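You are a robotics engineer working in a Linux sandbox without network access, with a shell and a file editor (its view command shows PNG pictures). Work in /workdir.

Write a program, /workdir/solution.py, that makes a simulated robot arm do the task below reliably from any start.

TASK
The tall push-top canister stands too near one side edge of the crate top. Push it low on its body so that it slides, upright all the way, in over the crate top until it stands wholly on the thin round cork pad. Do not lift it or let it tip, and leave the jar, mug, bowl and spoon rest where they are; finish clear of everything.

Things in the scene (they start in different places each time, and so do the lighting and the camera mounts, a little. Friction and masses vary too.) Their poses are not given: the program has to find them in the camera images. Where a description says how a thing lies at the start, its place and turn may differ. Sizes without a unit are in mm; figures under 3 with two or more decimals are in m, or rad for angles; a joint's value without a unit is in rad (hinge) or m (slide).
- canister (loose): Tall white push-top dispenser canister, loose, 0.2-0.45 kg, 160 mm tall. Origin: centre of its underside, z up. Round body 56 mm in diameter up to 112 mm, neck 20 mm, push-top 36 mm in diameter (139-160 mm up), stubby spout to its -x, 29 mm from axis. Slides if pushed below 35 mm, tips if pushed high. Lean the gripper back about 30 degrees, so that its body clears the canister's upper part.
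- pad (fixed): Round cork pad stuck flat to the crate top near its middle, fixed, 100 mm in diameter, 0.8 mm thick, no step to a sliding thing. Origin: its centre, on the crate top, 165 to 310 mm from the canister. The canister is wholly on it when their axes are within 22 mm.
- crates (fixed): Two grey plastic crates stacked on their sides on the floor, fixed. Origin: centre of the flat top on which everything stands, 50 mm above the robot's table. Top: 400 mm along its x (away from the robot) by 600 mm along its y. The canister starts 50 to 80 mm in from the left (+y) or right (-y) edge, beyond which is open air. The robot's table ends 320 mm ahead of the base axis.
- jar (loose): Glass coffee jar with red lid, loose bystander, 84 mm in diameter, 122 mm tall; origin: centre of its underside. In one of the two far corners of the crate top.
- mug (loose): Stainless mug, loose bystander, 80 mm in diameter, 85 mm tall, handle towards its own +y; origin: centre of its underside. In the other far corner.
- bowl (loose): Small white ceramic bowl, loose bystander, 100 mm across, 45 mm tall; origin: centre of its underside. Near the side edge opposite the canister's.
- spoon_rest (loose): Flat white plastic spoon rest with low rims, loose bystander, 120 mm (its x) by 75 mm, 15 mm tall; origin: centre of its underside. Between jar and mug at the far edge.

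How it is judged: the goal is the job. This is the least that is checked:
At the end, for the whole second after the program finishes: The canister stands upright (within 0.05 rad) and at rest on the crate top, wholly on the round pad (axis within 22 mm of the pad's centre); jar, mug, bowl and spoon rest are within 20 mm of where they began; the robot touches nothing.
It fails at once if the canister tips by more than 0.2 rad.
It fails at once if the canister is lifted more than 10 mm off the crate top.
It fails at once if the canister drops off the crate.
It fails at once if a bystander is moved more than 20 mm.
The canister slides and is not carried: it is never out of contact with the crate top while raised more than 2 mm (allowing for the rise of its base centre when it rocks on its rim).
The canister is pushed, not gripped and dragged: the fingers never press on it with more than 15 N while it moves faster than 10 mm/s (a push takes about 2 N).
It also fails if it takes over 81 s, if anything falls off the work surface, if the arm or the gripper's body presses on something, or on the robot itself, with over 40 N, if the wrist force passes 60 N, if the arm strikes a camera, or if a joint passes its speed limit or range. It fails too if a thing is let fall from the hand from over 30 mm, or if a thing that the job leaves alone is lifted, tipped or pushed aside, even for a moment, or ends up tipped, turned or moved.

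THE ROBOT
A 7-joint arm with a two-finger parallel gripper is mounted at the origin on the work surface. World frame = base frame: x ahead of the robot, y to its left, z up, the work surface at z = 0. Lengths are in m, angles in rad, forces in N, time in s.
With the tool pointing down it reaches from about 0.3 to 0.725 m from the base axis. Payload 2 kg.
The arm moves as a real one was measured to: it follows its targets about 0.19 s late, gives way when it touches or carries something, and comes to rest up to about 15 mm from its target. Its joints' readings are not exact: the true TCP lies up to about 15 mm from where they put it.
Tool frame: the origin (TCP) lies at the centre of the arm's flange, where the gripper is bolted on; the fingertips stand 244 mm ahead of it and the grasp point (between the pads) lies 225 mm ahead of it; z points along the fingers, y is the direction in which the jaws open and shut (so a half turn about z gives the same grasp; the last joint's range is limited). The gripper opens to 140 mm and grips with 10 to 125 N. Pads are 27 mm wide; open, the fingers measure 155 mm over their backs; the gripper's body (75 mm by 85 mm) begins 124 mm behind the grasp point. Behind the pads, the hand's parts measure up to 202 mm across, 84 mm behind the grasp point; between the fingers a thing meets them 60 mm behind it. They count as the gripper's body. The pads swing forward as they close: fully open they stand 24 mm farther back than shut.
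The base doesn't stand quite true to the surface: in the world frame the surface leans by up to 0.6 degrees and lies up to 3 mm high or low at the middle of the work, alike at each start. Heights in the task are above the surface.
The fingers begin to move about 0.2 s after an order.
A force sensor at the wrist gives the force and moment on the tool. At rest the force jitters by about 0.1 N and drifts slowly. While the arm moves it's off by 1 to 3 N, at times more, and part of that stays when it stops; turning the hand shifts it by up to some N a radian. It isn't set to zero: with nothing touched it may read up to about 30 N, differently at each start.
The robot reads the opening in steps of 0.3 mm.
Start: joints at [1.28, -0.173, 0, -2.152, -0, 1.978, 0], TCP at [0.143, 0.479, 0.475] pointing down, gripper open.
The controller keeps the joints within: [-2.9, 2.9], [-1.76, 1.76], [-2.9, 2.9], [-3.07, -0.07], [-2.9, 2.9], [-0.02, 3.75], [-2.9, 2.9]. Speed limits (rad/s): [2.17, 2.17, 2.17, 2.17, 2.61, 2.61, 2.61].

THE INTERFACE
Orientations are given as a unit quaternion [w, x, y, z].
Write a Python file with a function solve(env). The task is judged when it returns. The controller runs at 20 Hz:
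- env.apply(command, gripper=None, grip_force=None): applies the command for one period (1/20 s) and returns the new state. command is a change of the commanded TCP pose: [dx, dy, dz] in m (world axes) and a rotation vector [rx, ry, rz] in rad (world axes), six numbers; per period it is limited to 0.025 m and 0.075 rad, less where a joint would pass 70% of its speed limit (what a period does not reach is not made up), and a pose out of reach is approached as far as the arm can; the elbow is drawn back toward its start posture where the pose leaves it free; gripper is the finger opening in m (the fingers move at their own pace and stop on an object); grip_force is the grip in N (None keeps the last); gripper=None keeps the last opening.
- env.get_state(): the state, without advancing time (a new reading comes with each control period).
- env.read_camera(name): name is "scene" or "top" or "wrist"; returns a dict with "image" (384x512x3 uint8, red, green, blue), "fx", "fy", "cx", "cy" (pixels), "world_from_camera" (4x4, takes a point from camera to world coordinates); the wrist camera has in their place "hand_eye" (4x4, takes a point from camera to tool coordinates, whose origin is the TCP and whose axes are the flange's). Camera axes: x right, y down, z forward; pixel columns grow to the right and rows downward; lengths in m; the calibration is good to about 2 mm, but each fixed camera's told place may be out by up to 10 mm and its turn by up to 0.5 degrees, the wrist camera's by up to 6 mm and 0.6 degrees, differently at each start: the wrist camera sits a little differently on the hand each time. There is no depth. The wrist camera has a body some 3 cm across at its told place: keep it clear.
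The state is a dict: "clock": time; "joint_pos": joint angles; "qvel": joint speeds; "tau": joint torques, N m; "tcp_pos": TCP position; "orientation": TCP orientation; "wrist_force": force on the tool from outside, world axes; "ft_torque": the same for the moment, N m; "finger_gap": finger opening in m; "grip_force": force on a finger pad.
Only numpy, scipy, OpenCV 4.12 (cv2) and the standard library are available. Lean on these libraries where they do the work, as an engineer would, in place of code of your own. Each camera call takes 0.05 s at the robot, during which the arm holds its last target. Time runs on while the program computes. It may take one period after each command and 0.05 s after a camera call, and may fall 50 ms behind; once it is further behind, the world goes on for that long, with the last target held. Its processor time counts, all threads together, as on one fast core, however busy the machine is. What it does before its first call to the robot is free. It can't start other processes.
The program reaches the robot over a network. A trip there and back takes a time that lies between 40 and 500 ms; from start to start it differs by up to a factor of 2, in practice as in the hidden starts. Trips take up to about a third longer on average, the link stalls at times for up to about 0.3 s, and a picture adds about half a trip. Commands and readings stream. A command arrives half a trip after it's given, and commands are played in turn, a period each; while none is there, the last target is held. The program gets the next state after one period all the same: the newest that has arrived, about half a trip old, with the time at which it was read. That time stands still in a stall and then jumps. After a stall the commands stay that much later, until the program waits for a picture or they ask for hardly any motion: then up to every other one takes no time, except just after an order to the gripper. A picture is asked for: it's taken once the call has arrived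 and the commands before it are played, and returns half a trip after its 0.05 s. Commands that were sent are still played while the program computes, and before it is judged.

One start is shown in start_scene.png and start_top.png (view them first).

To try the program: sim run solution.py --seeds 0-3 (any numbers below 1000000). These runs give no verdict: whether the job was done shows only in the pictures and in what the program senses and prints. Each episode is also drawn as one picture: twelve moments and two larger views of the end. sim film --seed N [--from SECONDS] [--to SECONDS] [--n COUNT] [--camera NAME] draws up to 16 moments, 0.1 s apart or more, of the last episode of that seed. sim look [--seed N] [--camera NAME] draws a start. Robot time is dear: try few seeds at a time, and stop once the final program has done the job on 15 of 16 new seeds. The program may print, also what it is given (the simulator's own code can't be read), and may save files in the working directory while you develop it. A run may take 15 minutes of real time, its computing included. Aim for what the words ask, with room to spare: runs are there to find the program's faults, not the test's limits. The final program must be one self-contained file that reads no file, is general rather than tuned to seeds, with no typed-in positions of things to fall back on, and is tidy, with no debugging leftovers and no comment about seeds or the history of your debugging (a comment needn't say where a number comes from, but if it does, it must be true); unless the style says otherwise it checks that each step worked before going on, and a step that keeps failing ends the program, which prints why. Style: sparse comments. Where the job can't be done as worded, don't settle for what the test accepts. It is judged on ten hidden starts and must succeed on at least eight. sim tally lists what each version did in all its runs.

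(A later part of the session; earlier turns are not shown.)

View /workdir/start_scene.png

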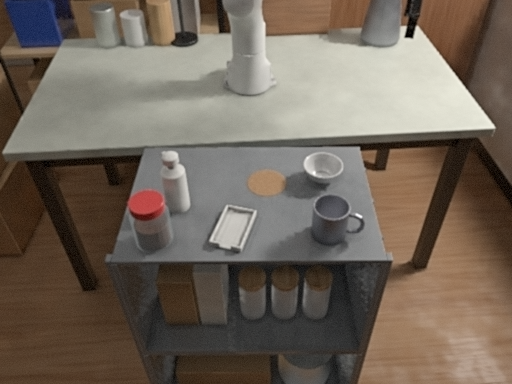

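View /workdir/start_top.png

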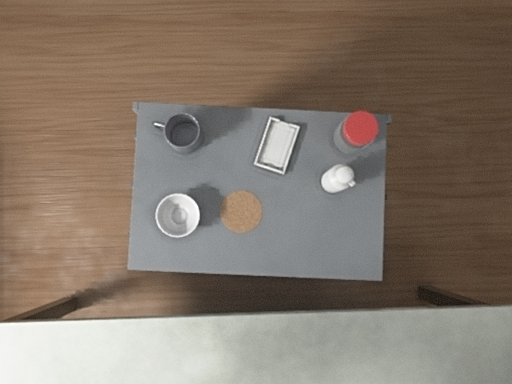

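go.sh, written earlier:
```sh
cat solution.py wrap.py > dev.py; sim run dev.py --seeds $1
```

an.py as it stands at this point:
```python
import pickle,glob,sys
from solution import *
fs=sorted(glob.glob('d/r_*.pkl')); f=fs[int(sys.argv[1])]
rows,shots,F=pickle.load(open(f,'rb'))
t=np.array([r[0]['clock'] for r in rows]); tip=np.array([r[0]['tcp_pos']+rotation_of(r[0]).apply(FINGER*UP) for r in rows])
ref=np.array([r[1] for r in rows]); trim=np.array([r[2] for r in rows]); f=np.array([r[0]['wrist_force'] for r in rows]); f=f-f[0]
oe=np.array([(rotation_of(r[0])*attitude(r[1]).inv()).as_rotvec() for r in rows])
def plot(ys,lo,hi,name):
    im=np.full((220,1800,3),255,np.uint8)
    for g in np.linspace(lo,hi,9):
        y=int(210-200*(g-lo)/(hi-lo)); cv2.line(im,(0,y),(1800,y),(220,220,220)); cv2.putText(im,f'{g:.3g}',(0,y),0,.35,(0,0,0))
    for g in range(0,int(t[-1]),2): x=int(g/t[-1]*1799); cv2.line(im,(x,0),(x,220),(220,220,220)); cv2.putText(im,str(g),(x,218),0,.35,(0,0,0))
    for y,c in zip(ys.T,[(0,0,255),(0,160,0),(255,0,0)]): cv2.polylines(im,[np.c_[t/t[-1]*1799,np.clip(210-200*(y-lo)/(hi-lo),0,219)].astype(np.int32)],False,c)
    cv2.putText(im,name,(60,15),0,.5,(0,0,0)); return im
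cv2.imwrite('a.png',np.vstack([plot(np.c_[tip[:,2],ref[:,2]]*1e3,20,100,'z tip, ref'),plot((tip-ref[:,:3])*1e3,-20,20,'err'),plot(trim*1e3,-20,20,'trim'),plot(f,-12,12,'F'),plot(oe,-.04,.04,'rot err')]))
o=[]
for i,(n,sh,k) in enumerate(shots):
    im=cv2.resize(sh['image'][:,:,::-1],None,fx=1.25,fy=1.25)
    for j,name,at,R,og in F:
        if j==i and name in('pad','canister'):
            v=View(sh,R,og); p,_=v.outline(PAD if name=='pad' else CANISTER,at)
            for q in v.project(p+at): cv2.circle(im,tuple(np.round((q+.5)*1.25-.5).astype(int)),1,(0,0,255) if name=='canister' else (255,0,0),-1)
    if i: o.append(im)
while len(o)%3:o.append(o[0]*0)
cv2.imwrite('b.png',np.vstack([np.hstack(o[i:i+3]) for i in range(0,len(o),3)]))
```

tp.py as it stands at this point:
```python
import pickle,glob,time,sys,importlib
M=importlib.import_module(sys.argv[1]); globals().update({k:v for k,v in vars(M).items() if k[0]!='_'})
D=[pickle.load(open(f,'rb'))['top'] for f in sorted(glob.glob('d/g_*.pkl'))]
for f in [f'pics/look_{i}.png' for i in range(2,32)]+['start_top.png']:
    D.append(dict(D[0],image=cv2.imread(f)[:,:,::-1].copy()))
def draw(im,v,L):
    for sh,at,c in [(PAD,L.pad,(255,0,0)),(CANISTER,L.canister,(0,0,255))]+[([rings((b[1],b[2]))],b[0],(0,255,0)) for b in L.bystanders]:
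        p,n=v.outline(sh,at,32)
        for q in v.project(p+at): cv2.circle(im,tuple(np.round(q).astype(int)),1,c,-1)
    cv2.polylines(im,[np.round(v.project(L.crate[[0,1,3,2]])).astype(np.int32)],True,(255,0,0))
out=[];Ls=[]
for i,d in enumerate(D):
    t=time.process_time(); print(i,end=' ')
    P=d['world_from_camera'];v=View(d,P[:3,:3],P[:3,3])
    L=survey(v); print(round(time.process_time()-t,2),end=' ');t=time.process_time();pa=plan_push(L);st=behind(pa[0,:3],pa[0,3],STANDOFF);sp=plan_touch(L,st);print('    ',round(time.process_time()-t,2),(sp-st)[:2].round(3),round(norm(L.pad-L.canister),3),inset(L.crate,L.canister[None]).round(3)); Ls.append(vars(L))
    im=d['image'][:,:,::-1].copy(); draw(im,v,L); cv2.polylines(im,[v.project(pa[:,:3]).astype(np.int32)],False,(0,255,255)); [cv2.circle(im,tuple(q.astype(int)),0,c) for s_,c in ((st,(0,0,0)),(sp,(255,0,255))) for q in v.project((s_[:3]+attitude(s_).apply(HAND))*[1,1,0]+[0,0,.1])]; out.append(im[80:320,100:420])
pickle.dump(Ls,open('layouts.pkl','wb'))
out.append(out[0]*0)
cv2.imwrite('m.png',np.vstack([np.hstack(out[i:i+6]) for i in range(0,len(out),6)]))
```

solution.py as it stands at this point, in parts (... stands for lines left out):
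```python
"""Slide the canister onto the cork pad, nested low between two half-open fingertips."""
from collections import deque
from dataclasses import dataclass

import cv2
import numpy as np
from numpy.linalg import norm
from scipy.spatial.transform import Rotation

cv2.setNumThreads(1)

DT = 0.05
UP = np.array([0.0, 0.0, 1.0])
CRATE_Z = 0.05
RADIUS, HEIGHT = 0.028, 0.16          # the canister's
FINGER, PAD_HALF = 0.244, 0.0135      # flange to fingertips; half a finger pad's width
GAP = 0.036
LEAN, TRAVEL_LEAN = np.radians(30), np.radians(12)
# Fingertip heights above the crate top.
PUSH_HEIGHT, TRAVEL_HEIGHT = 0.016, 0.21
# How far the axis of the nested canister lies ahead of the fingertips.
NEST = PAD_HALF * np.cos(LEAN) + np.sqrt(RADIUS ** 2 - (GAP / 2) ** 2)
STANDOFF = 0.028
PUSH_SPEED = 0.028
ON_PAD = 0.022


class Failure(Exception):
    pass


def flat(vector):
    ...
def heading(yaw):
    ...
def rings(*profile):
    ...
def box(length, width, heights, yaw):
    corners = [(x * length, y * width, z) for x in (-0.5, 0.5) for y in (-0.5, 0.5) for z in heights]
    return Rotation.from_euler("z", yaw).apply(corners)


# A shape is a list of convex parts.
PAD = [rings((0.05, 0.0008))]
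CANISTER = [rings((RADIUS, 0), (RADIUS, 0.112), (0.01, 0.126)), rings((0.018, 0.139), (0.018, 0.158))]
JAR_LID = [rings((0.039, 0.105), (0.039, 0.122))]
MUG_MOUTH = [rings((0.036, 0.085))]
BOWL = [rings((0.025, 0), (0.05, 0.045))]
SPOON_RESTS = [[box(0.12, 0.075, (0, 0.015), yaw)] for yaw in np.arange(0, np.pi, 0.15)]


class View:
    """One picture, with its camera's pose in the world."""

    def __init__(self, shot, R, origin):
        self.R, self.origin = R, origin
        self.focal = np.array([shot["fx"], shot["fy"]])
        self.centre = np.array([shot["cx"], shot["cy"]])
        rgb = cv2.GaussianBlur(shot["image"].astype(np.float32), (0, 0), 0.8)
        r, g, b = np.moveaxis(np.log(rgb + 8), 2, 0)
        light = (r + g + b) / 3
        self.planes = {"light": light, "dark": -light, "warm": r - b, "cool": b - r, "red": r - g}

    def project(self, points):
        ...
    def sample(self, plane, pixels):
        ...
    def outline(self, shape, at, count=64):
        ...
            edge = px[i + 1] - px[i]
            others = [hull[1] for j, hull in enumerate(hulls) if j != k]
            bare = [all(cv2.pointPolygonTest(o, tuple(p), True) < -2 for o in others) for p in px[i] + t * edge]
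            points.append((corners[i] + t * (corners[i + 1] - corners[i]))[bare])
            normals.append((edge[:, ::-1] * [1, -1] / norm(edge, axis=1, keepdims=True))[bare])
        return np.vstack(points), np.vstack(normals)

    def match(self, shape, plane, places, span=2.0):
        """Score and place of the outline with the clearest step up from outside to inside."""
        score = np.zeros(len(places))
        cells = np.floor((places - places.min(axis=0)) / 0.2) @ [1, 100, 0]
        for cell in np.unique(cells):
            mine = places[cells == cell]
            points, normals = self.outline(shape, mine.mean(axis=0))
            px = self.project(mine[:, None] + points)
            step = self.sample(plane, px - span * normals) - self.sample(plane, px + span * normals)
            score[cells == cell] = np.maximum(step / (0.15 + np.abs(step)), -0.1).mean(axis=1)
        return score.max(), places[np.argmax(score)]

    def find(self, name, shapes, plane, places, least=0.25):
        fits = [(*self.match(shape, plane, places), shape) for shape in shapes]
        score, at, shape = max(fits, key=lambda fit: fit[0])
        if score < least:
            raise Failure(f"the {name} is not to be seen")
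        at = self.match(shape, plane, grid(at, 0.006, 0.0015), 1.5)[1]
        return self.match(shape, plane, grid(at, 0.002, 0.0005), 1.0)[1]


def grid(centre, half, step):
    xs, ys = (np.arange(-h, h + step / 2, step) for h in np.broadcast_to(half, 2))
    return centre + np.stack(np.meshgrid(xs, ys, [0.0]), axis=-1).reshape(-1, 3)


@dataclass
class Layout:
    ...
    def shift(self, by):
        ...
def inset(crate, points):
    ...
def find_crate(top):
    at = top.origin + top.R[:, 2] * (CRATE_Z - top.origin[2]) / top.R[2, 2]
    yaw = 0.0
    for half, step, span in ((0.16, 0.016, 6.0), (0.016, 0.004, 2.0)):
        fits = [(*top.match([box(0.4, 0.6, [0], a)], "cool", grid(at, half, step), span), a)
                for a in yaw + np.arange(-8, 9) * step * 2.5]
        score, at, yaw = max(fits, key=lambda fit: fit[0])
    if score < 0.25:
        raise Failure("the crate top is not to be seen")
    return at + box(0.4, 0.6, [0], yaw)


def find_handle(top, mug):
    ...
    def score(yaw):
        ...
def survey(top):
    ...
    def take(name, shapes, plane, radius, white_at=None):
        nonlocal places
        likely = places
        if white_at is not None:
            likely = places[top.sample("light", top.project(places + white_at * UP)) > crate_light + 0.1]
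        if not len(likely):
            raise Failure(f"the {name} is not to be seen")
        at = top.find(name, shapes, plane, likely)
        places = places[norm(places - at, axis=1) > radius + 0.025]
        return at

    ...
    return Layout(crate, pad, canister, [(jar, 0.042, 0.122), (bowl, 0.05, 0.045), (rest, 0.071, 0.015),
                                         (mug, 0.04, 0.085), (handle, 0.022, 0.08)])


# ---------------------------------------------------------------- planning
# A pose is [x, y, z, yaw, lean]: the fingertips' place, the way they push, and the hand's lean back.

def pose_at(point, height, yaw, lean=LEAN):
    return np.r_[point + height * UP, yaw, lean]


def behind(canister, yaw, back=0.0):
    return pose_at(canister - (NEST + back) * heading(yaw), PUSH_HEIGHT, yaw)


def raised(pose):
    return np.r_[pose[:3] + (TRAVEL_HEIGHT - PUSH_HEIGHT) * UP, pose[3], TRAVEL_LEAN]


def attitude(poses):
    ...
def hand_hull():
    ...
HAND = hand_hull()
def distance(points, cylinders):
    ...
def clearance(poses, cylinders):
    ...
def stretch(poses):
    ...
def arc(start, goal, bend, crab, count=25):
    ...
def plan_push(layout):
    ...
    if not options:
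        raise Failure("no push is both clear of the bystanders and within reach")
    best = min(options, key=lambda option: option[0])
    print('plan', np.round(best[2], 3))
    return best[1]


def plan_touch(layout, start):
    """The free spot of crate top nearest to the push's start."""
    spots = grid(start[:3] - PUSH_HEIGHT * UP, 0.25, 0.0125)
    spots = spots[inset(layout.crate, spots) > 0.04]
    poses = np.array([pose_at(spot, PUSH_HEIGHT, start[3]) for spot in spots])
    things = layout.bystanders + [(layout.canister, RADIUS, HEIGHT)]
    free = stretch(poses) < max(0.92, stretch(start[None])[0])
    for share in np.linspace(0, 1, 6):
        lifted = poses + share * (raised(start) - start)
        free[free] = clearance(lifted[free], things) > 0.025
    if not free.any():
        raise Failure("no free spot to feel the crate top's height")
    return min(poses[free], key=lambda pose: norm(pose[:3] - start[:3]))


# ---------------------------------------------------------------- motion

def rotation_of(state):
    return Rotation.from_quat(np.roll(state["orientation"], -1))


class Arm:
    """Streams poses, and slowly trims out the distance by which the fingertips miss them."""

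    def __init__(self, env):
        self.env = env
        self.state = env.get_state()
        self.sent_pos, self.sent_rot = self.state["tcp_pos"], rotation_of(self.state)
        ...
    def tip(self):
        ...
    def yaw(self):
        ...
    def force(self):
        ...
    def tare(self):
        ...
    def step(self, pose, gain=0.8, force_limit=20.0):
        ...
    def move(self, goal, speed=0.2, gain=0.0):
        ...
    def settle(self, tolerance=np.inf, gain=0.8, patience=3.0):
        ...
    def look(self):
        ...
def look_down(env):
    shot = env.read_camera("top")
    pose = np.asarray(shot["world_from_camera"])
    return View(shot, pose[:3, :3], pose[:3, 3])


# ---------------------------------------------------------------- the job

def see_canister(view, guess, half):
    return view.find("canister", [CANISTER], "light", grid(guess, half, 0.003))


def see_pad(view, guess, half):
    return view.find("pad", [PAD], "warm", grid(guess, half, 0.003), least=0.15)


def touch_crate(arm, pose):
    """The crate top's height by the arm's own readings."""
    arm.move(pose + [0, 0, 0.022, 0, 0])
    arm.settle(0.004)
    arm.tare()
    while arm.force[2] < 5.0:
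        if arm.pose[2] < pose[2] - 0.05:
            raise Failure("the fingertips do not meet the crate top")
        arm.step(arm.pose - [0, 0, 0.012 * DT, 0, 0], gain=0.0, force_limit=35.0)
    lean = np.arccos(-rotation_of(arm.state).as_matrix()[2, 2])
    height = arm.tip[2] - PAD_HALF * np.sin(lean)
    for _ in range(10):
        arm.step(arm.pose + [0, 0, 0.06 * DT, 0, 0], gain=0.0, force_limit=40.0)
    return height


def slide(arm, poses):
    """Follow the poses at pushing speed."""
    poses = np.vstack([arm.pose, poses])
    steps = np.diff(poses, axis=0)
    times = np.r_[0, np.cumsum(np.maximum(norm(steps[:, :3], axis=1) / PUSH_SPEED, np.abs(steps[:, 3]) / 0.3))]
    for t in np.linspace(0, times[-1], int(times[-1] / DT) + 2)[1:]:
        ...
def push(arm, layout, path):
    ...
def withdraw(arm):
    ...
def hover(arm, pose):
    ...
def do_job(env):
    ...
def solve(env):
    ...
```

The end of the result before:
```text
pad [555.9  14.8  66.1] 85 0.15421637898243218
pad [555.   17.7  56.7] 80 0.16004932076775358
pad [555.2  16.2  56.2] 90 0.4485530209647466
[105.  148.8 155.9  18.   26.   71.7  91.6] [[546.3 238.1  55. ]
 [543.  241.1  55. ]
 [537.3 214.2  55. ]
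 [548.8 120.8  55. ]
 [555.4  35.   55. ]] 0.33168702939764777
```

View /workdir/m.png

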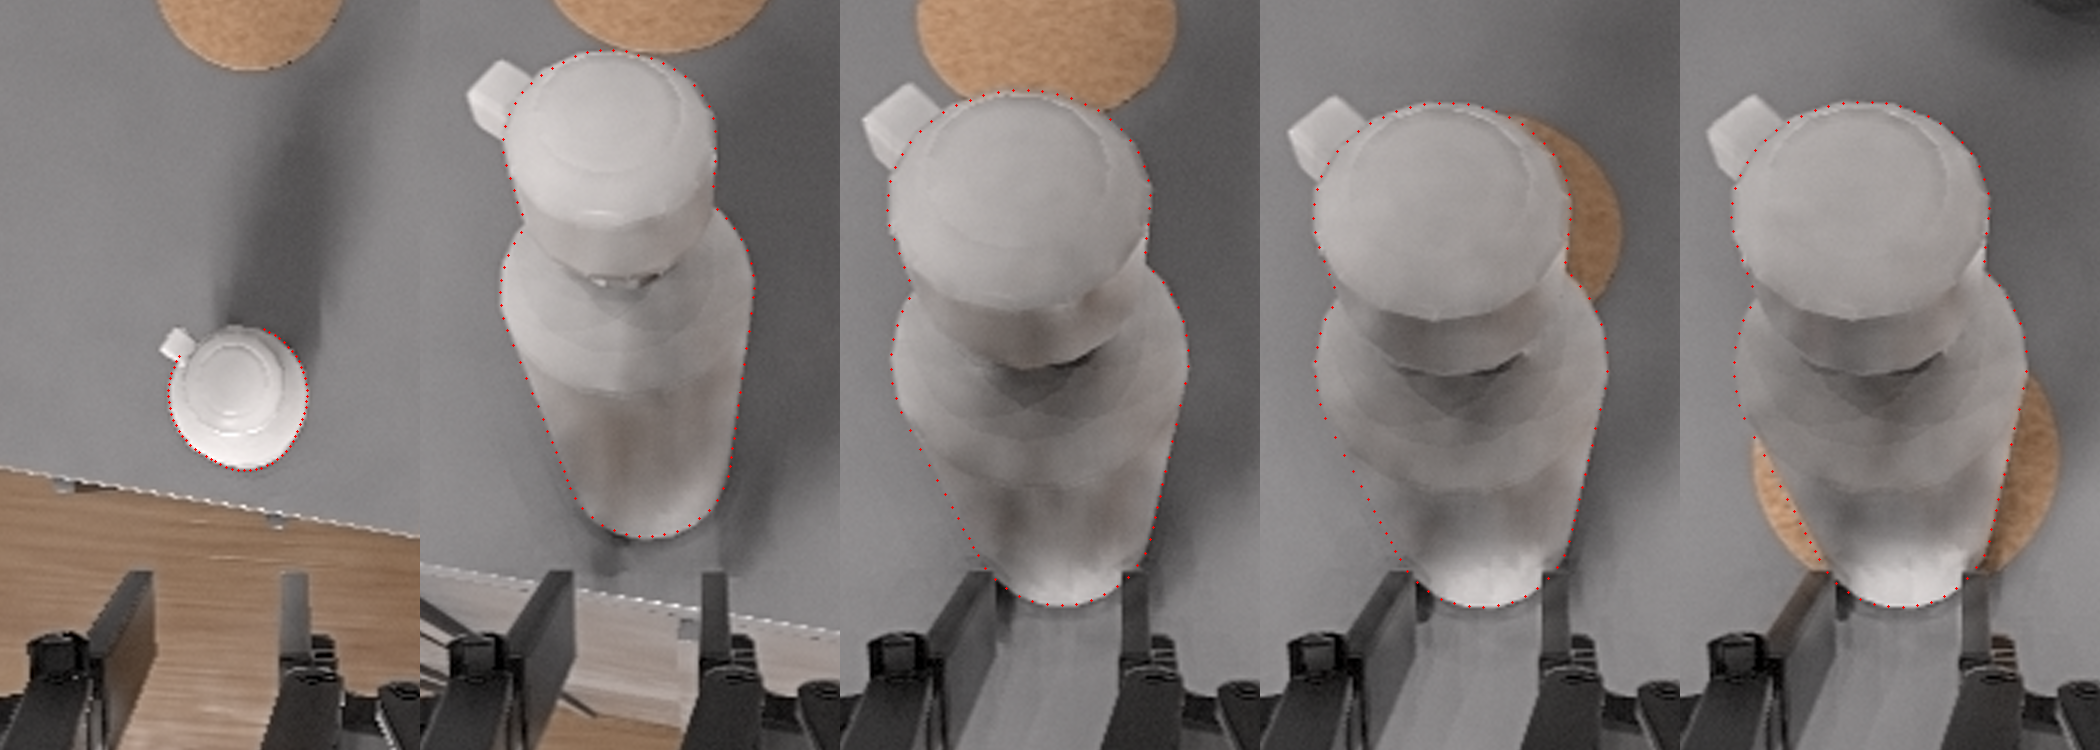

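```bash
cd /workdir; python3 - <<'E'
s=open('solution.py').read()
def rep(a,b):
    global s
    assert a in s,a
    s=s.replace(a,b)
rep("from scipy.spatial","from scipy.optimize import differential_evolution\nfrom scipy.spatial")
rep("CANISTER = [rings((RADIUS, 0), (RADIUS, 0.112), (0.01, 0.126)), rings((0.018, 0.139), (0.018, 0.158))]",
"""CANISTER = [rings((0.026, 0), (RADIUS, 0.004), (RADIUS, 0.11), (0.01, 0.126)),
            rings((0.018, 0.139), (0.018, 0.153), (0.011, HEIGHT))]""")
rep("SPOON_RESTS =","FINGERTIPS = [box(2 * PAD_HALF, 0.007, (FINGER - 0.04, FINGER), 0) + [0, side * (GAP + 0.007) / 2, 0]\n              for side in (-1, 1)]\nSPOON_RESTS =")
rep('"dark": -light,','"dark": -light, "blue": b,')
a=s.index("    def match(self");b=s.index("    def find(self")
s=s[:a]+'''    def contrast(self, plane, points, normals, span):
        """For each outline, the mean soft-limited step up from outside to inside."""
        px = self.project(points)
        step = self.sample(plane, px - span * normals) - self.sample(plane, px + span * normals)
        return np.maximum(step / (0.15 + np.abs(step)), -0.1).mean(axis=1)

    def match(self, shape, plane, places, span=2.0):
        """Score and place of the shape's best fit."""
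        score = np.zeros(len(places))
        cells = np.floor((places - places.min(axis=0)) / 0.2) @ [1, 100, 0]
        for cell in np.unique(cells):
            mine = places[cells == cell]
            points, normals = self.outline(shape, mine.mean(axis=0))
            score[cells == cell] = self.contrast(plane, mine[:, None] + points, normals, span)
        return score.max(), places[np.argmax(score)]

'''+s[b:]
rep("def grid(centre",'''def see_canister(view, guess, half):
    """Its base, from close up, where small errors in the camera's height and tilt show."""
    at = view.match(CANISTER, "blue", grid(guess, half, 0.002), span=5.0)[1]
    points, normals = view.outline(CANISTER, at, 96)

    def cost(trials):
        shift, tilt = trials[:3].T, trials[3:].T @ np.eye(2, 3)
        moved = at + shift[:, None] + points + points[:, 2:] * tilt[:, None]
        return -(view.contrast("blue", moved, normals, 1.5) + view.contrast("blue", moved, normals, 3.5)) / 2

    limits = np.array([0.01, 0.01, 0.012, 0.05, 0.05])
    fit = differential_evolution(cost, np.c_[-limits, limits], maxiter=40, seed=0, polish=False,
                                 vectorized=True, updating="deferred")
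    print('   can', round(-fit.fun,2), (fit.x*1e3).round(1)) #DBG
    _dbg(view, at, fit.x) #DBG
    if -fit.fun < 0.18:
        raise Failure("the canister is not to be seen standing where it should")
    return at + flat(fit.x[:3])


def see_pad(view, guess):
    return view.find("pad", [PAD], "warm", grid(guess, 0.024, 0.002), least=0.12)


def grid(centre''')
rep("""        if score < least:
""","""        if name in ('fingertips','pad'): print('  ',name,round(score,2)) #DBG
        if score < least:
""")
rep('f"the {name} is not to be seen")\n        at = self','f"cannot make out the {name}")\n        at = self')
rep('f"the {name} is not to be seen")\n        at = top','f"cannot make out the {name}")\n        at = top')
rep('"the crate top is not to be seen"','"cannot make out the crate top"')
rep('"the canister is not to be seen standing where it should"','"cannot make out the canister standing where it should"')
a=s.index("def arc(");b=s.index("def plan_touch")
s=s[:a]+'''def arc(start, goal, bend, crabs, count=25):
    """Rows [x, y, z, hand yaw] of a path that sets off `bend` from the straight line.

    The hand's yaw differs from the path's direction by `crabs` at start and goal.
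    """
    chord = goal - start
    yaw = np.arctan2(chord[1], chord[0]) % (2 * np.pi)
    control = start + norm(chord) / 2 / np.cos(bend) * heading(yaw + bend)
    t = np.linspace(0, 1, count)[:, None]
    points = (1 - t) ** 2 * start + 2 * t * (1 - t) * control + t ** 2 * goal
    return np.c_[points, yaw + (1 - t) * (bend + crabs[0]) + t * (crabs[1] - bend)]


def plan_push(layout):
    """The straightest path that keeps hand and canister clear, on the crate, and within reach."""
    def effort(option):
        return option[0] ** 2 + 1.5 * (option[1] ** 2 + option[2] ** 2)

    crab_angles = np.radians([-20, -10, 0, 10, 20])
    best, lowest = None, np.inf
    for bend, *crabs in sorted(product(np.radians(np.arange(-60, 61, 7.5)), crab_angles, crab_angles), key=effort):
        cost = effort((bend, *crabs))
        if cost > lowest:
            break
        path = arc(layout.canister, layout.pad, bend, crabs)
        ends = [behind(row, STANDOFF) for row in path[[0, -1]]]
        poses = np.vstack([behind(row) for row in path[::2]] + [np.linspace(end, raised(end), 8) for end in ends])
        room = min(clearance(poses, layout.bystanders).min(),
                   distance(path[:, :3], layout.bystanders).min() - RADIUS)
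        edge = inset(layout.crate, path)
        outward = max(min(edge[0], 0.06) - edge.min(), 0)
        reach = stretch(poses).max()
        last_joint = np.abs(np.arctan2(poses[:, 1], poses[:, 0]) + np.pi - poses[:, 3]).max()
        cost += (max(0.04 - room, 0) / 0.018) ** 2 + (max(reach - 0.9, 0) / 0.05) ** 2 + (outward / 0.005) ** 2
        if cost < lowest and room > 0.008 and reach < 0.985 and outward < 0.01 and last_joint < 2.6:
            best, lowest = path, cost
            info = (*np.degrees([bend, *crabs]), room * 1e3, reach * 100) #DBG
    if best is None:
        raise Failure("no push is both clear of the bystanders and within reach")
    print('plan', np.round(info)) #DBG
    return best


'''+s[b:]
rep("from dataclasses import dataclass\n","from dataclasses import dataclass\nfrom itertools import product\n")
rep('''def behind(canister, yaw, back=0.0):
    return pose_at(canister - (NEST + back) * heading(yaw), PUSH_HEIGHT, yaw)''','''def behind(row, back=0.0):
    """The pose that nests a canister at a path's row, or stands `back` from it."""
    return pose_at(row[:3] - (NEST + back) * heading(row[3]), PUSH_HEIGHT, row[3])''')
rep('''def pose_at(point, height, yaw, lean=LEAN):
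    return np.r_[point + height * UP, yaw, lean]''','''def pose_at(point, height, yaw):
    return np.r_[point + height * UP, yaw, LEAN]


def above(pose, height):
    return pose + [0, 0, height, 0, 0]''')
s=s[:s.index("class Arm:")]+'''def tip_of(state):
    return state["tcp_pos"] + rotation_of(state).apply(FINGER * UP)


class Arm:
    """Streams poses, and slowly trims out the distance by which the fingertips miss them."""

    def __init__(self, env):
        self.env = env
        self.state = env.get_state()
        self.readings = deque([self.state], maxlen=5)
        self.sent_pos, self.sent_rot = self.state["tcp_pos"], rotation_of(self.state)
        self.pose = np.r_[self.tip, self.yaw, 0.0]
        self.recent = deque([self.pose[:3]], maxlen=24)
        self.trim = np.zeros(3)
        self.camera_shift = np.zeros(3)
        self.guard(20.0)

    @property
    def tip(self):
        return tip_of(self.state)

    @property
    def yaw(self):
        across = rotation_of(self.state).as_matrix()[:, 1]
        return np.arctan2(-across[0], across[1]) % (2 * np.pi)

    @property
    def drift(self):
        """The fingertips' movement over the last few readings."""
        return self.tip - tip_of(self.readings[0])

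    @property
    def raw_force(self):
        return np.mean([state["wrist_force"] for state in self.readings], axis=0)

    @property
    def force(self):
        return self.raw_force - self.force_zero

    def guard(self, limit):
        """From here on, fail if the wrist force changes by more than the limit."""
        self.force_zero, self.force_limit = self.raw_force, limit

    def step(self, pose, gain=0.0):
        # The readings lag, so the miss is taken from the nearest point of the recent path.
        recent = np.array(self.recent)
        misses = np.vstack([recent, (recent[1:] + recent[:-1]) / 2]) - self.tip
        miss = misses[np.argmin(norm(misses, axis=1))]
        self.trim = np.clip(self.trim + gain * DT * np.clip(miss, -0.01, 0.01), -0.03, 0.03)
        rot = attitude(pose)
        pos = pose[:3] + self.trim - rot.apply(FINGER * UP)
        command = np.r_[pos - self.sent_pos, (rot * self.sent_rot.inv()).as_rotvec()]
        self.state = self.env.apply(command, gripper=GAP)
        self.pose, self.sent_pos, self.sent_rot = pose, pos, rot
        self.recent.append(pose[:3])
        if self.state["clock"] > self.readings[-1]["clock"]:
            self.readings.append(self.state)
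        if norm(self.force) > self.force_limit:
            raise Failure(f"the hand met something unexpected ({norm(self.force):.0f} N)")

    def move(self, goal, speed=0.2, gain=0.0):
        start = self.pose
        duration = 1.5 * max(norm(goal[:3] - start[:3]) / speed, norm(goal[3:] - start[3:]) / 0.9, 0.2)
        for t in np.linspace(0, 1, int(duration / DT) + 2)[1:]:
            self.step(start + (3 - 2 * t) * t * t * (goal - start), gain)

    def slide(self, poses, speed):
        poses = np.vstack([self.pose, poses])
        steps = np.diff(poses, axis=0)
        times = np.r_[0, np.cumsum(np.maximum(norm(steps[:, :3], axis=1) / speed, np.abs(steps[:, 3]) / 0.25))]
        for t in np.linspace(0, times[-1], int(times[-1] / DT) + 2)[1:]:
            self.step(np.array([np.interp(t, times, column) for column in poses.T]), TRIM_GAIN)

    def settle(self, tolerance=np.inf):
        """Hold the pose until the fingertips stand still, and near enough to it."""
        for n in range(60):
            far = norm(self.tip - self.pose[:3]) > tolerance
            if n >= 12 and not far and norm(self.drift) < 0.0008:
                return
            self.step(self.pose, TRIM_GAIN if far and n < 45 else 0.0)
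        if norm(self.tip - self.pose[:3]) > 0.025:
            raise Failure("the arm does not reach its target")

    def ready_hand(self):
        """Set the finger gap, and correct the wrist camera's place by where it sees the fingertips."""
        self.move(above(self.pose, 0.04))
        for _ in range(80):
            if all(abs(state["finger_gap"] - GAP) < 0.001 for state in self.readings):
                break
            self.step(self.pose)
        else:
            raise Failure("the fingers do not reach their gap")
        shot = self.env.read_camera("wrist")
        mount = np.asarray(shot["hand_eye"])
        view = View(shot, mount[:3, :3], mount[:3, 3])
        self.camera_shift = -view.find("fingertips", [FINGERTIPS], "dark", grid(np.zeros(3), 0.012, 0.001))
        print('cam', self.camera_shift*1e3) #DBG

    def look(self):
        shot = self.env.read_camera("wrist")
        self.step(self.pose)
        R, mount = rotation_of(self.state).as_matrix(), np.asarray(shot["hand_eye"])
        return View(shot, R @ mount[:3, :3], self.state["tcp_pos"] + R @ (mount[:3, 3] + self.camera_shift))


# ---------------------------------------------------------------- the job

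def hover(arm, pose):
    arm.move(raised(pose), speed=0.3)
    arm.settle(0.008)
    arm.guard(15.0)


def touch_crate(arm, spot):
    """The crate top's height by the arm's own readings."""
    arm.move(raised(spot))
    arm.move(above(spot, 0.022), speed=0.12, gain=TRIM_GAIN)
    arm.settle(0.006)
    arm.guard(30.0)
    while arm.force[2] < 3.5 or arm.drift[2] < -0.0008:
        if arm.pose[2] < spot[2] - 0.06:
            raise Failure("the fingertips do not meet the crate top")
        arm.step(above(arm.pose, -0.012 * DT))
    height = arm.tip[2] - PAD_HALF * np.sin(LEAN)
    if abs(height - CRATE_Z) > 0.025:
        raise Failure("the fingertips met something other than the crate top")
    arm.move(above(spot, 0.022), speed=0.1)
    return height


def approach(arm, layout, path):
    """Come down behind the canister; returns the path, started from where it is seen from there."""
    arm.move(above(behind(path[0], STANDOFF), 0.008), speed=0.08, gain=TRIM_GAIN)
    arm.settle(0.006)
    layout.canister = see_canister(arm.look(), layout.canister, 0.024)
    error = layout.canister - path[0, :3]
    print('start', arm.state['clock'], (error*1e3).round(1)) #DBG
    path = path + np.linspace(1, 0, len(path))[:, None] * np.r_[error, 0]
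    arm.guard(12.0)
    arm.slide([behind(path[0], STANDOFF - 0.008), behind(path[0])], RUN_UP_SPEED)
    return path


def check_nest(arm, layout):
    """Stop, update the layout from the wrist camera, and tell whether the canister is still nested."""
    arm.settle()
    view = arm.look()
    nest = flat(arm.tip + NEST * heading(arm.yaw)) + layout.pad[2] * UP
    layout.canister = see_canister(view, nest, 0.036)
    # Farther out, the canister hides most of the pad.
    if norm(layout.pad - layout.canister) < 0.05:
        layout.pad = see_pad(view, layout.pad)
    print('leg',round(arm.state['clock'],1),'off',((layout.canister-nest)*1e3).round(1)[:2],'pad',layout.pad.round(4)[:2],'rem',((layout.pad-layout.canister)*1e3).round(1)[:2],'miss',((arm.tip-arm.pose[:3])*1e3).round(1)) #DBG
    return norm(layout.canister - nest) < 0.014


def push(arm, layout, path):
    """Push along the path in legs, re-aiming between them."""
    along = np.r_[0, np.cumsum(norm(np.diff(path[:, :3], axis=0), axis=1))]
    legs = int(np.ceil(max(along[-1] - 0.055, 0) / 0.11))
    marks = np.linspace(min(0.025, along[-1] / 2), max(along[-1] - 0.03, along[-1] / 2), legs + 1)
    first = 0
    for last in np.unique(np.r_[np.searchsorted(along, marks), len(path) - 1]):
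        arm.slide([behind(row) for row in path[first:last + 1]], PUSH_SPEED)
        if not check_nest(arm, layout):
            print("The canister slipped off the fingertips.")
            return
        first = last + 1
        correction = (layout.pad - layout.canister) - (path[-1, :3] - path[last, :3])
        path[first:, :3] += np.linspace(0, 1, len(path) - last)[1:, None] * correction
    for _ in range(2):
        rest = layout.pad - layout.canister
        if rest @ heading(arm.yaw) < max(0.004, 0.7 * norm(rest)):
            return
        arm.slide([arm.pose + np.r_[rest, 0, 0]], RUN_UP_SPEED)
        if not check_nest(arm, layout):
            return


def withdraw(arm):
    """Back off from the canister, then rise clear of everything."""
    arm.guard(35.0)
    arm.move(arm.pose - np.r_[STANDOFF * heading(arm.pose[3]), 0, 0], speed=0.04)
    arm.move(raised(arm.pose), speed=0.1, gain=TRIM_GAIN)
    arm.settle()


def do_job(env, arm):
    shot = env.read_camera("top")
    pose = np.asarray(shot["world_from_camera"])
    layout = survey(View(shot, pose[:3, :3], pose[:3, 3]))
    start = behind(plan_push(layout)[0], STANDOFF)
    arm.ready_hand()

    # Bring the layout into the frame of the arm's own readings.
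    hover(arm, start)
    shift = see_canister(arm.look(), layout.canister, 0.046) - layout.canister
    layout.shift(shift)
    spot = plan_touch(layout, start + np.r_[shift, 0, 0])
    layout.shift((touch_crate(arm, spot) - layout.pad[2]) * UP)
    print('shift', shift.round(4), 'touch', spot.round(3), layout.pad[2].round(4), arm.state['clock']) #DBG
    arm.move(raised(spot), speed=0.15, gain=TRIM_GAIN)

    for _ in range(3):
        path = plan_push(layout)
        hover(arm, behind(path[0], STANDOFF))
        push(arm, layout, approach(arm, layout, path))
        withdraw(arm)
        view = arm.look()
        layout.canister = see_canister(view, layout.canister, 0.024)
        if norm(layout.pad - layout.canister) < 0.05:
            layout.pad = see_pad(view, layout.pad)
        error = norm(layout.pad - layout.canister)
        print(f"The canister stands {error * 1000:.0f} mm from the pad's centre.")
        if error < GOOD_ENOUGH:
            return
        if arm.state["clock"] + RETRY_TIME + error / PUSH_SPEED > TIME_LIMIT:
            raise Failure("no time is left for another push")
    raise Failure("the canister keeps missing the middle of the pad")


def solve(env):
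    arm = Arm(env)
    try:
        do_job(env, arm)
    except Failure as reason:
        print(f"Stopped: {reason}.")
        if arm.pose[2] < CRATE_Z + HEIGHT:
            with suppress(Failure):
                withdraw(arm)
'''
rep("from dataclasses","from contextlib import suppress\nfrom dataclasses")
rep("""PUSH_SPEED = 0.028
ON_PAD = 0.022""","""PUSH_SPEED, RUN_UP_SPEED = 0.028, 0.016
TRIM_GAIN = 0.8
GOOD_ENOUGH = 0.015
TIME_LIMIT, RETRY_TIME = 81.0, 25.0""")
rep("""    return np.r_[pose[:3] + (TRAVEL_HEIGHT - PUSH_HEIGHT) * UP, pose[3], TRAVEL_LEAN]""","""    return np.r_[pose[:2], CRATE_Z + TRAVEL_HEIGHT, pose[3], TRAVEL_LEAN]""")
rep("PUSH_HEIGHT, TRAVEL_HEIGHT = 0.016, 0.21","PUSH_HEIGHT, TRAVEL_HEIGHT = 0.016, 0.215")
open('solution.py','w').write(s)
w=open('wrap.py').read()
w+='''
def _dbg(v,at,x): _F.append((len(_L[0].shots)-1,'can',(at,x),v.R,v.origin))
'''
open('wrap.py','w').write(w)
a=open('an.py').read()
a=a.replace("        if j==i and name in('pad','canister'):","""        if j==i and name in('can','fingertips'):
            v=View(sh,R,og)
            if name=='can': at,x=at; p,_=v.outline(CANISTER,at); p=p+x[:3]+p[:,2:]*[x[3],x[4],0]
            else: p,_=v.outline(FINGERTIPS,at)
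            for q in v.project(p+at): cv2.circle(im,tuple(np.round((q+.5)*1.25-.5).astype(int)),1,(0,0,255),-1)
        if j==i and name in('pad','canister'):""").replace("o.append(im)","o.append(im[:400,100:540])").replace("%3","%5").replace("i+3","i+5").replace("len(o),3","len(o),5")
open('an.py','w').write(a)
E
sed -i 's/behind(pa\[0,:3\],pa\[0,3\],/behind(pa[0],/' tp.py;  OMP_NUM_THREADS=1 python3 tp.py solution | grep -v 'pad' | paste - - - | head -50; sh go.sh 18; python3 an.py -1
```

View /workdir/a.png

View /workdir/b.png

```text
0.47 plan [ 0.  0.  0. 61. 84.]	     0.04 [0.    0.013] 0.11 [0.133]	0.43 plan [  0.   0.   0. 107.  73.]
     0.04 [0.088 0.013] 0.206 [0.049]	0.49 plan [  0.   0.   0. 104.  88.]	     0.02 [ 0.05  -0.225] 0.235 [0.048]
0.43 plan [ 7. 10.  0. 77. 90.]	     0.06 [0.    0.013] 0.13 [0.16]	0.41 plan [  0.   0.   0. 127.  79.]
     0.04 [0.088 0.013] 0.202 [0.066]	0.41 plan [15. 10.  0. 52. 90.]	     0.08 [-0.075 -0.037] 0.259 [0.055]
0.58 plan [ 0.  0.  0. 43. 89.]	     0.02 [-0.087  0.05 ] 0.257 [0.056]	0.51 plan [ 0.  0.  0. 94. 80.]
     0.04 [0.    0.013] 0.089 [0.105]	0.48 plan [ 0.  0.  0. 95. 83.]	     0.03 [0.125 0.038] 0.273 [0.074]
0.47 plan [ 0.  0.  0. 42. 69.]	     0.05 [0.025 0.038] 0.188 [0.053]	0.43 plan [ 0.  0.  0. 78. 84.]
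     0.03 [0.    0.013] 0.18 [0.106]	0.47 plan [ 0.  0.  0. 98. 66.]	     0.05 [ 0.013 -0.012] 0.188 [0.055]
0.5 plan [  0. -20. -20.  32.  89.]	     0.38 [-0.075  0.013] 0.193 [0.097]	0.5 plan [15. 20.  0. 77. 90.]
     0.19 [-0.05  -0.012] 0.171 [0.091]	0.48 plan [ 7. 20. 10. 40. 90.]	     0.2 [0.    0.013] 0.155 [0.15]
0.42 plan [ 0.  0.  0. 79. 83.]	     0.03 [ 0.088 -0.012] 0.238 [0.066]	0.46 plan [ 0.  0.  0. 93. 79.]
     0.05 [0.    0.013] 0.162 [0.134]	0.48 plan [-15. -20.   0.  50.  90.]	     0.19 [-0.05   0.013] 0.204 [0.093]
0.46 plan [22. 20. 20. 17. 97.]	     0.68 [-0.012  0.   ] 0.206 [0.095]	0.52 plan [  0.   0.   0. 105.  78.]
     0.03 [-0.05  0.  ] 0.213 [0.108]	0.42 plan [ -7. -10. -10.  42.  89.]	     0.07 [-0.05  0.  ] 0.151 [0.11]
0.46 plan [ 0.  0.  0. 77. 69.]	     0.04 [ 0.    -0.012] 0.235 [0.066]	0.54 plan [ 0.  0.  0. 76. 79.]
     0.04 [0.    0.013] 0.082 [0.135]	0.45 plan [ -7. -20. -10.  36.  91.]	     0.26 [-0.05   0.013] 0.249 [0.096]
0.42 plan [ 0.  0.  0. 99. 75.]	     0.04 [ 0.    -0.012] 0.179 [0.086]	0.39 plan [  0.   0.   0. 106.  67.]
     0.05 [0.025 0.025] 0.162 [0.043]	0.51 plan [ 0.  0.  0. 81. 89.]	     0.02 [0.063 0.225] 0.249 [0.056]
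0.46 plan [ 0.  0.  0. 64. 73.]	     0.05 [ 0.    -0.012] 0.18 [0.071]	0.44 plan [ 0.  0.  0. 89. 83.]
     0.03 [0.    0.013] 0.203 [0.07]	0.5 plan [  0. -10.   0.  66.  90.]	     0.04 [ 0.    -0.012] 0.123 [0.141]
0.47 plan [ 0.  0.  0. 48. 70.]	     0.05 [ 0.    -0.012] 0.197 [0.071]	0.51 plan [ 0.  0.  0. 64. 85.]
     0.03 [0.    0.013] 0.228 [0.119]	0.51 plan [ -7. -10.   0.  56.  89.]	     0.05 [-0.062  0.025] 0.269 [0.08]
0.52 plan [  0.   0.   0. 105.  86.]	     0.02 [ 0.138 -0.1  ] 0.254 [0.065]	0.48 plan [ 0.  0.  0. 64. 84.]
     0.03 [-0.062 -0.012] 0.182 [0.094]	0.51 plan [ 0. 20.  0. 43. 87.]	     0.12 [0.    0.013] 0.229 [0.142]
0.47 plan [22. 20. 20. 32. 93.]	     0.62 [0.    0.013] 0.197 [0.122]	0.51 plan [ 0.  0.  0. 87. 88.]
     0.02 [-0.012  0.238] 0.22 [0.075]	0.44 plan [-15. -20. -10.  43.  91.]	     0.21 [-0.05   0.038] 0.191 [0.065]
0.52 plan [ 0.  0.  0. 56. 73.]	     0.04 [ 0.    -0.012] 0.205 [0.083]	0.45 plan [ -7. -20. -20.  14.  96.]
     0.69 [-0.012 -0.012] 0.226 [0.129]		
seed 18: ran (41.43 s, 0.84 s of it while the program computed)
  peaks (forces smoothed over 0.04 s; joint_speed as a share of its limit): {'wrist_N': 5.71, 'joint_speed': 0.31}
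  printed:
       pad 0.66
    plan [22. 20. 20. 18. 96.]
       fingertips 0.54
    cam [-4.  2. -0.]
       can 0.67 [ -1.5  -3.2   3.2 -48.9  41.8]
    shift [ 0.0105 -0.0172  0.    ] touch [0.643 0.269 0.066 5.036 0.524] 0.0548 13.775
    plan [22. 20. 20. 18. 96.]
       can 0.69 [  0.1   3.3   3.9 -23.9  -7.9]
    start 21.45 [-3.9  7.3  0. ]
       can 0.68 [  1.3   3.4   4.4 -22.9  -3.1]
    leg 25.2 off [-0.7  1.4] pad [0.5898 0.0182] rem [ -89.1 -176.2] miss [ 9.   3.6 -1.3]
       can 0.56 [  1.9   2.6   3.  -27.7  -9.1]
    leg 29.1 off [-0.1  2.6] pad [0.5898 0.0182] rem [-59.2 -93.9] miss [ 1.4  2.5 -0.8]
       can 0.48 [  5.4   1.7   2.5 -34.4  -5.9]
       pad 0.36
    leg 32.9 off [1.4 1.7] pad [0.5853 0.0277] rem [-22.7  -8.9] miss [-0.2  0.3  0.3]
       can 0.44 [  4.8   1.    2.4 -35.4  -3.3]
       pad 0.41
    leg 34.7 off [ 2.8 -1. ] pad [0.5858 0.0267] rem [-1.2  2.3] miss [ 0.  -0.3 -0. ]
       can 0.77 [  0.1  -3.7  -0.9 -29.2  15.2]
       pad 0.53
    The canister stands 2 mm from the pad's centre.
    d/r_1799217955036418604.pkl
seed 18 drawn, picture: /workdir/pics/film_12_18.png
1 run
```

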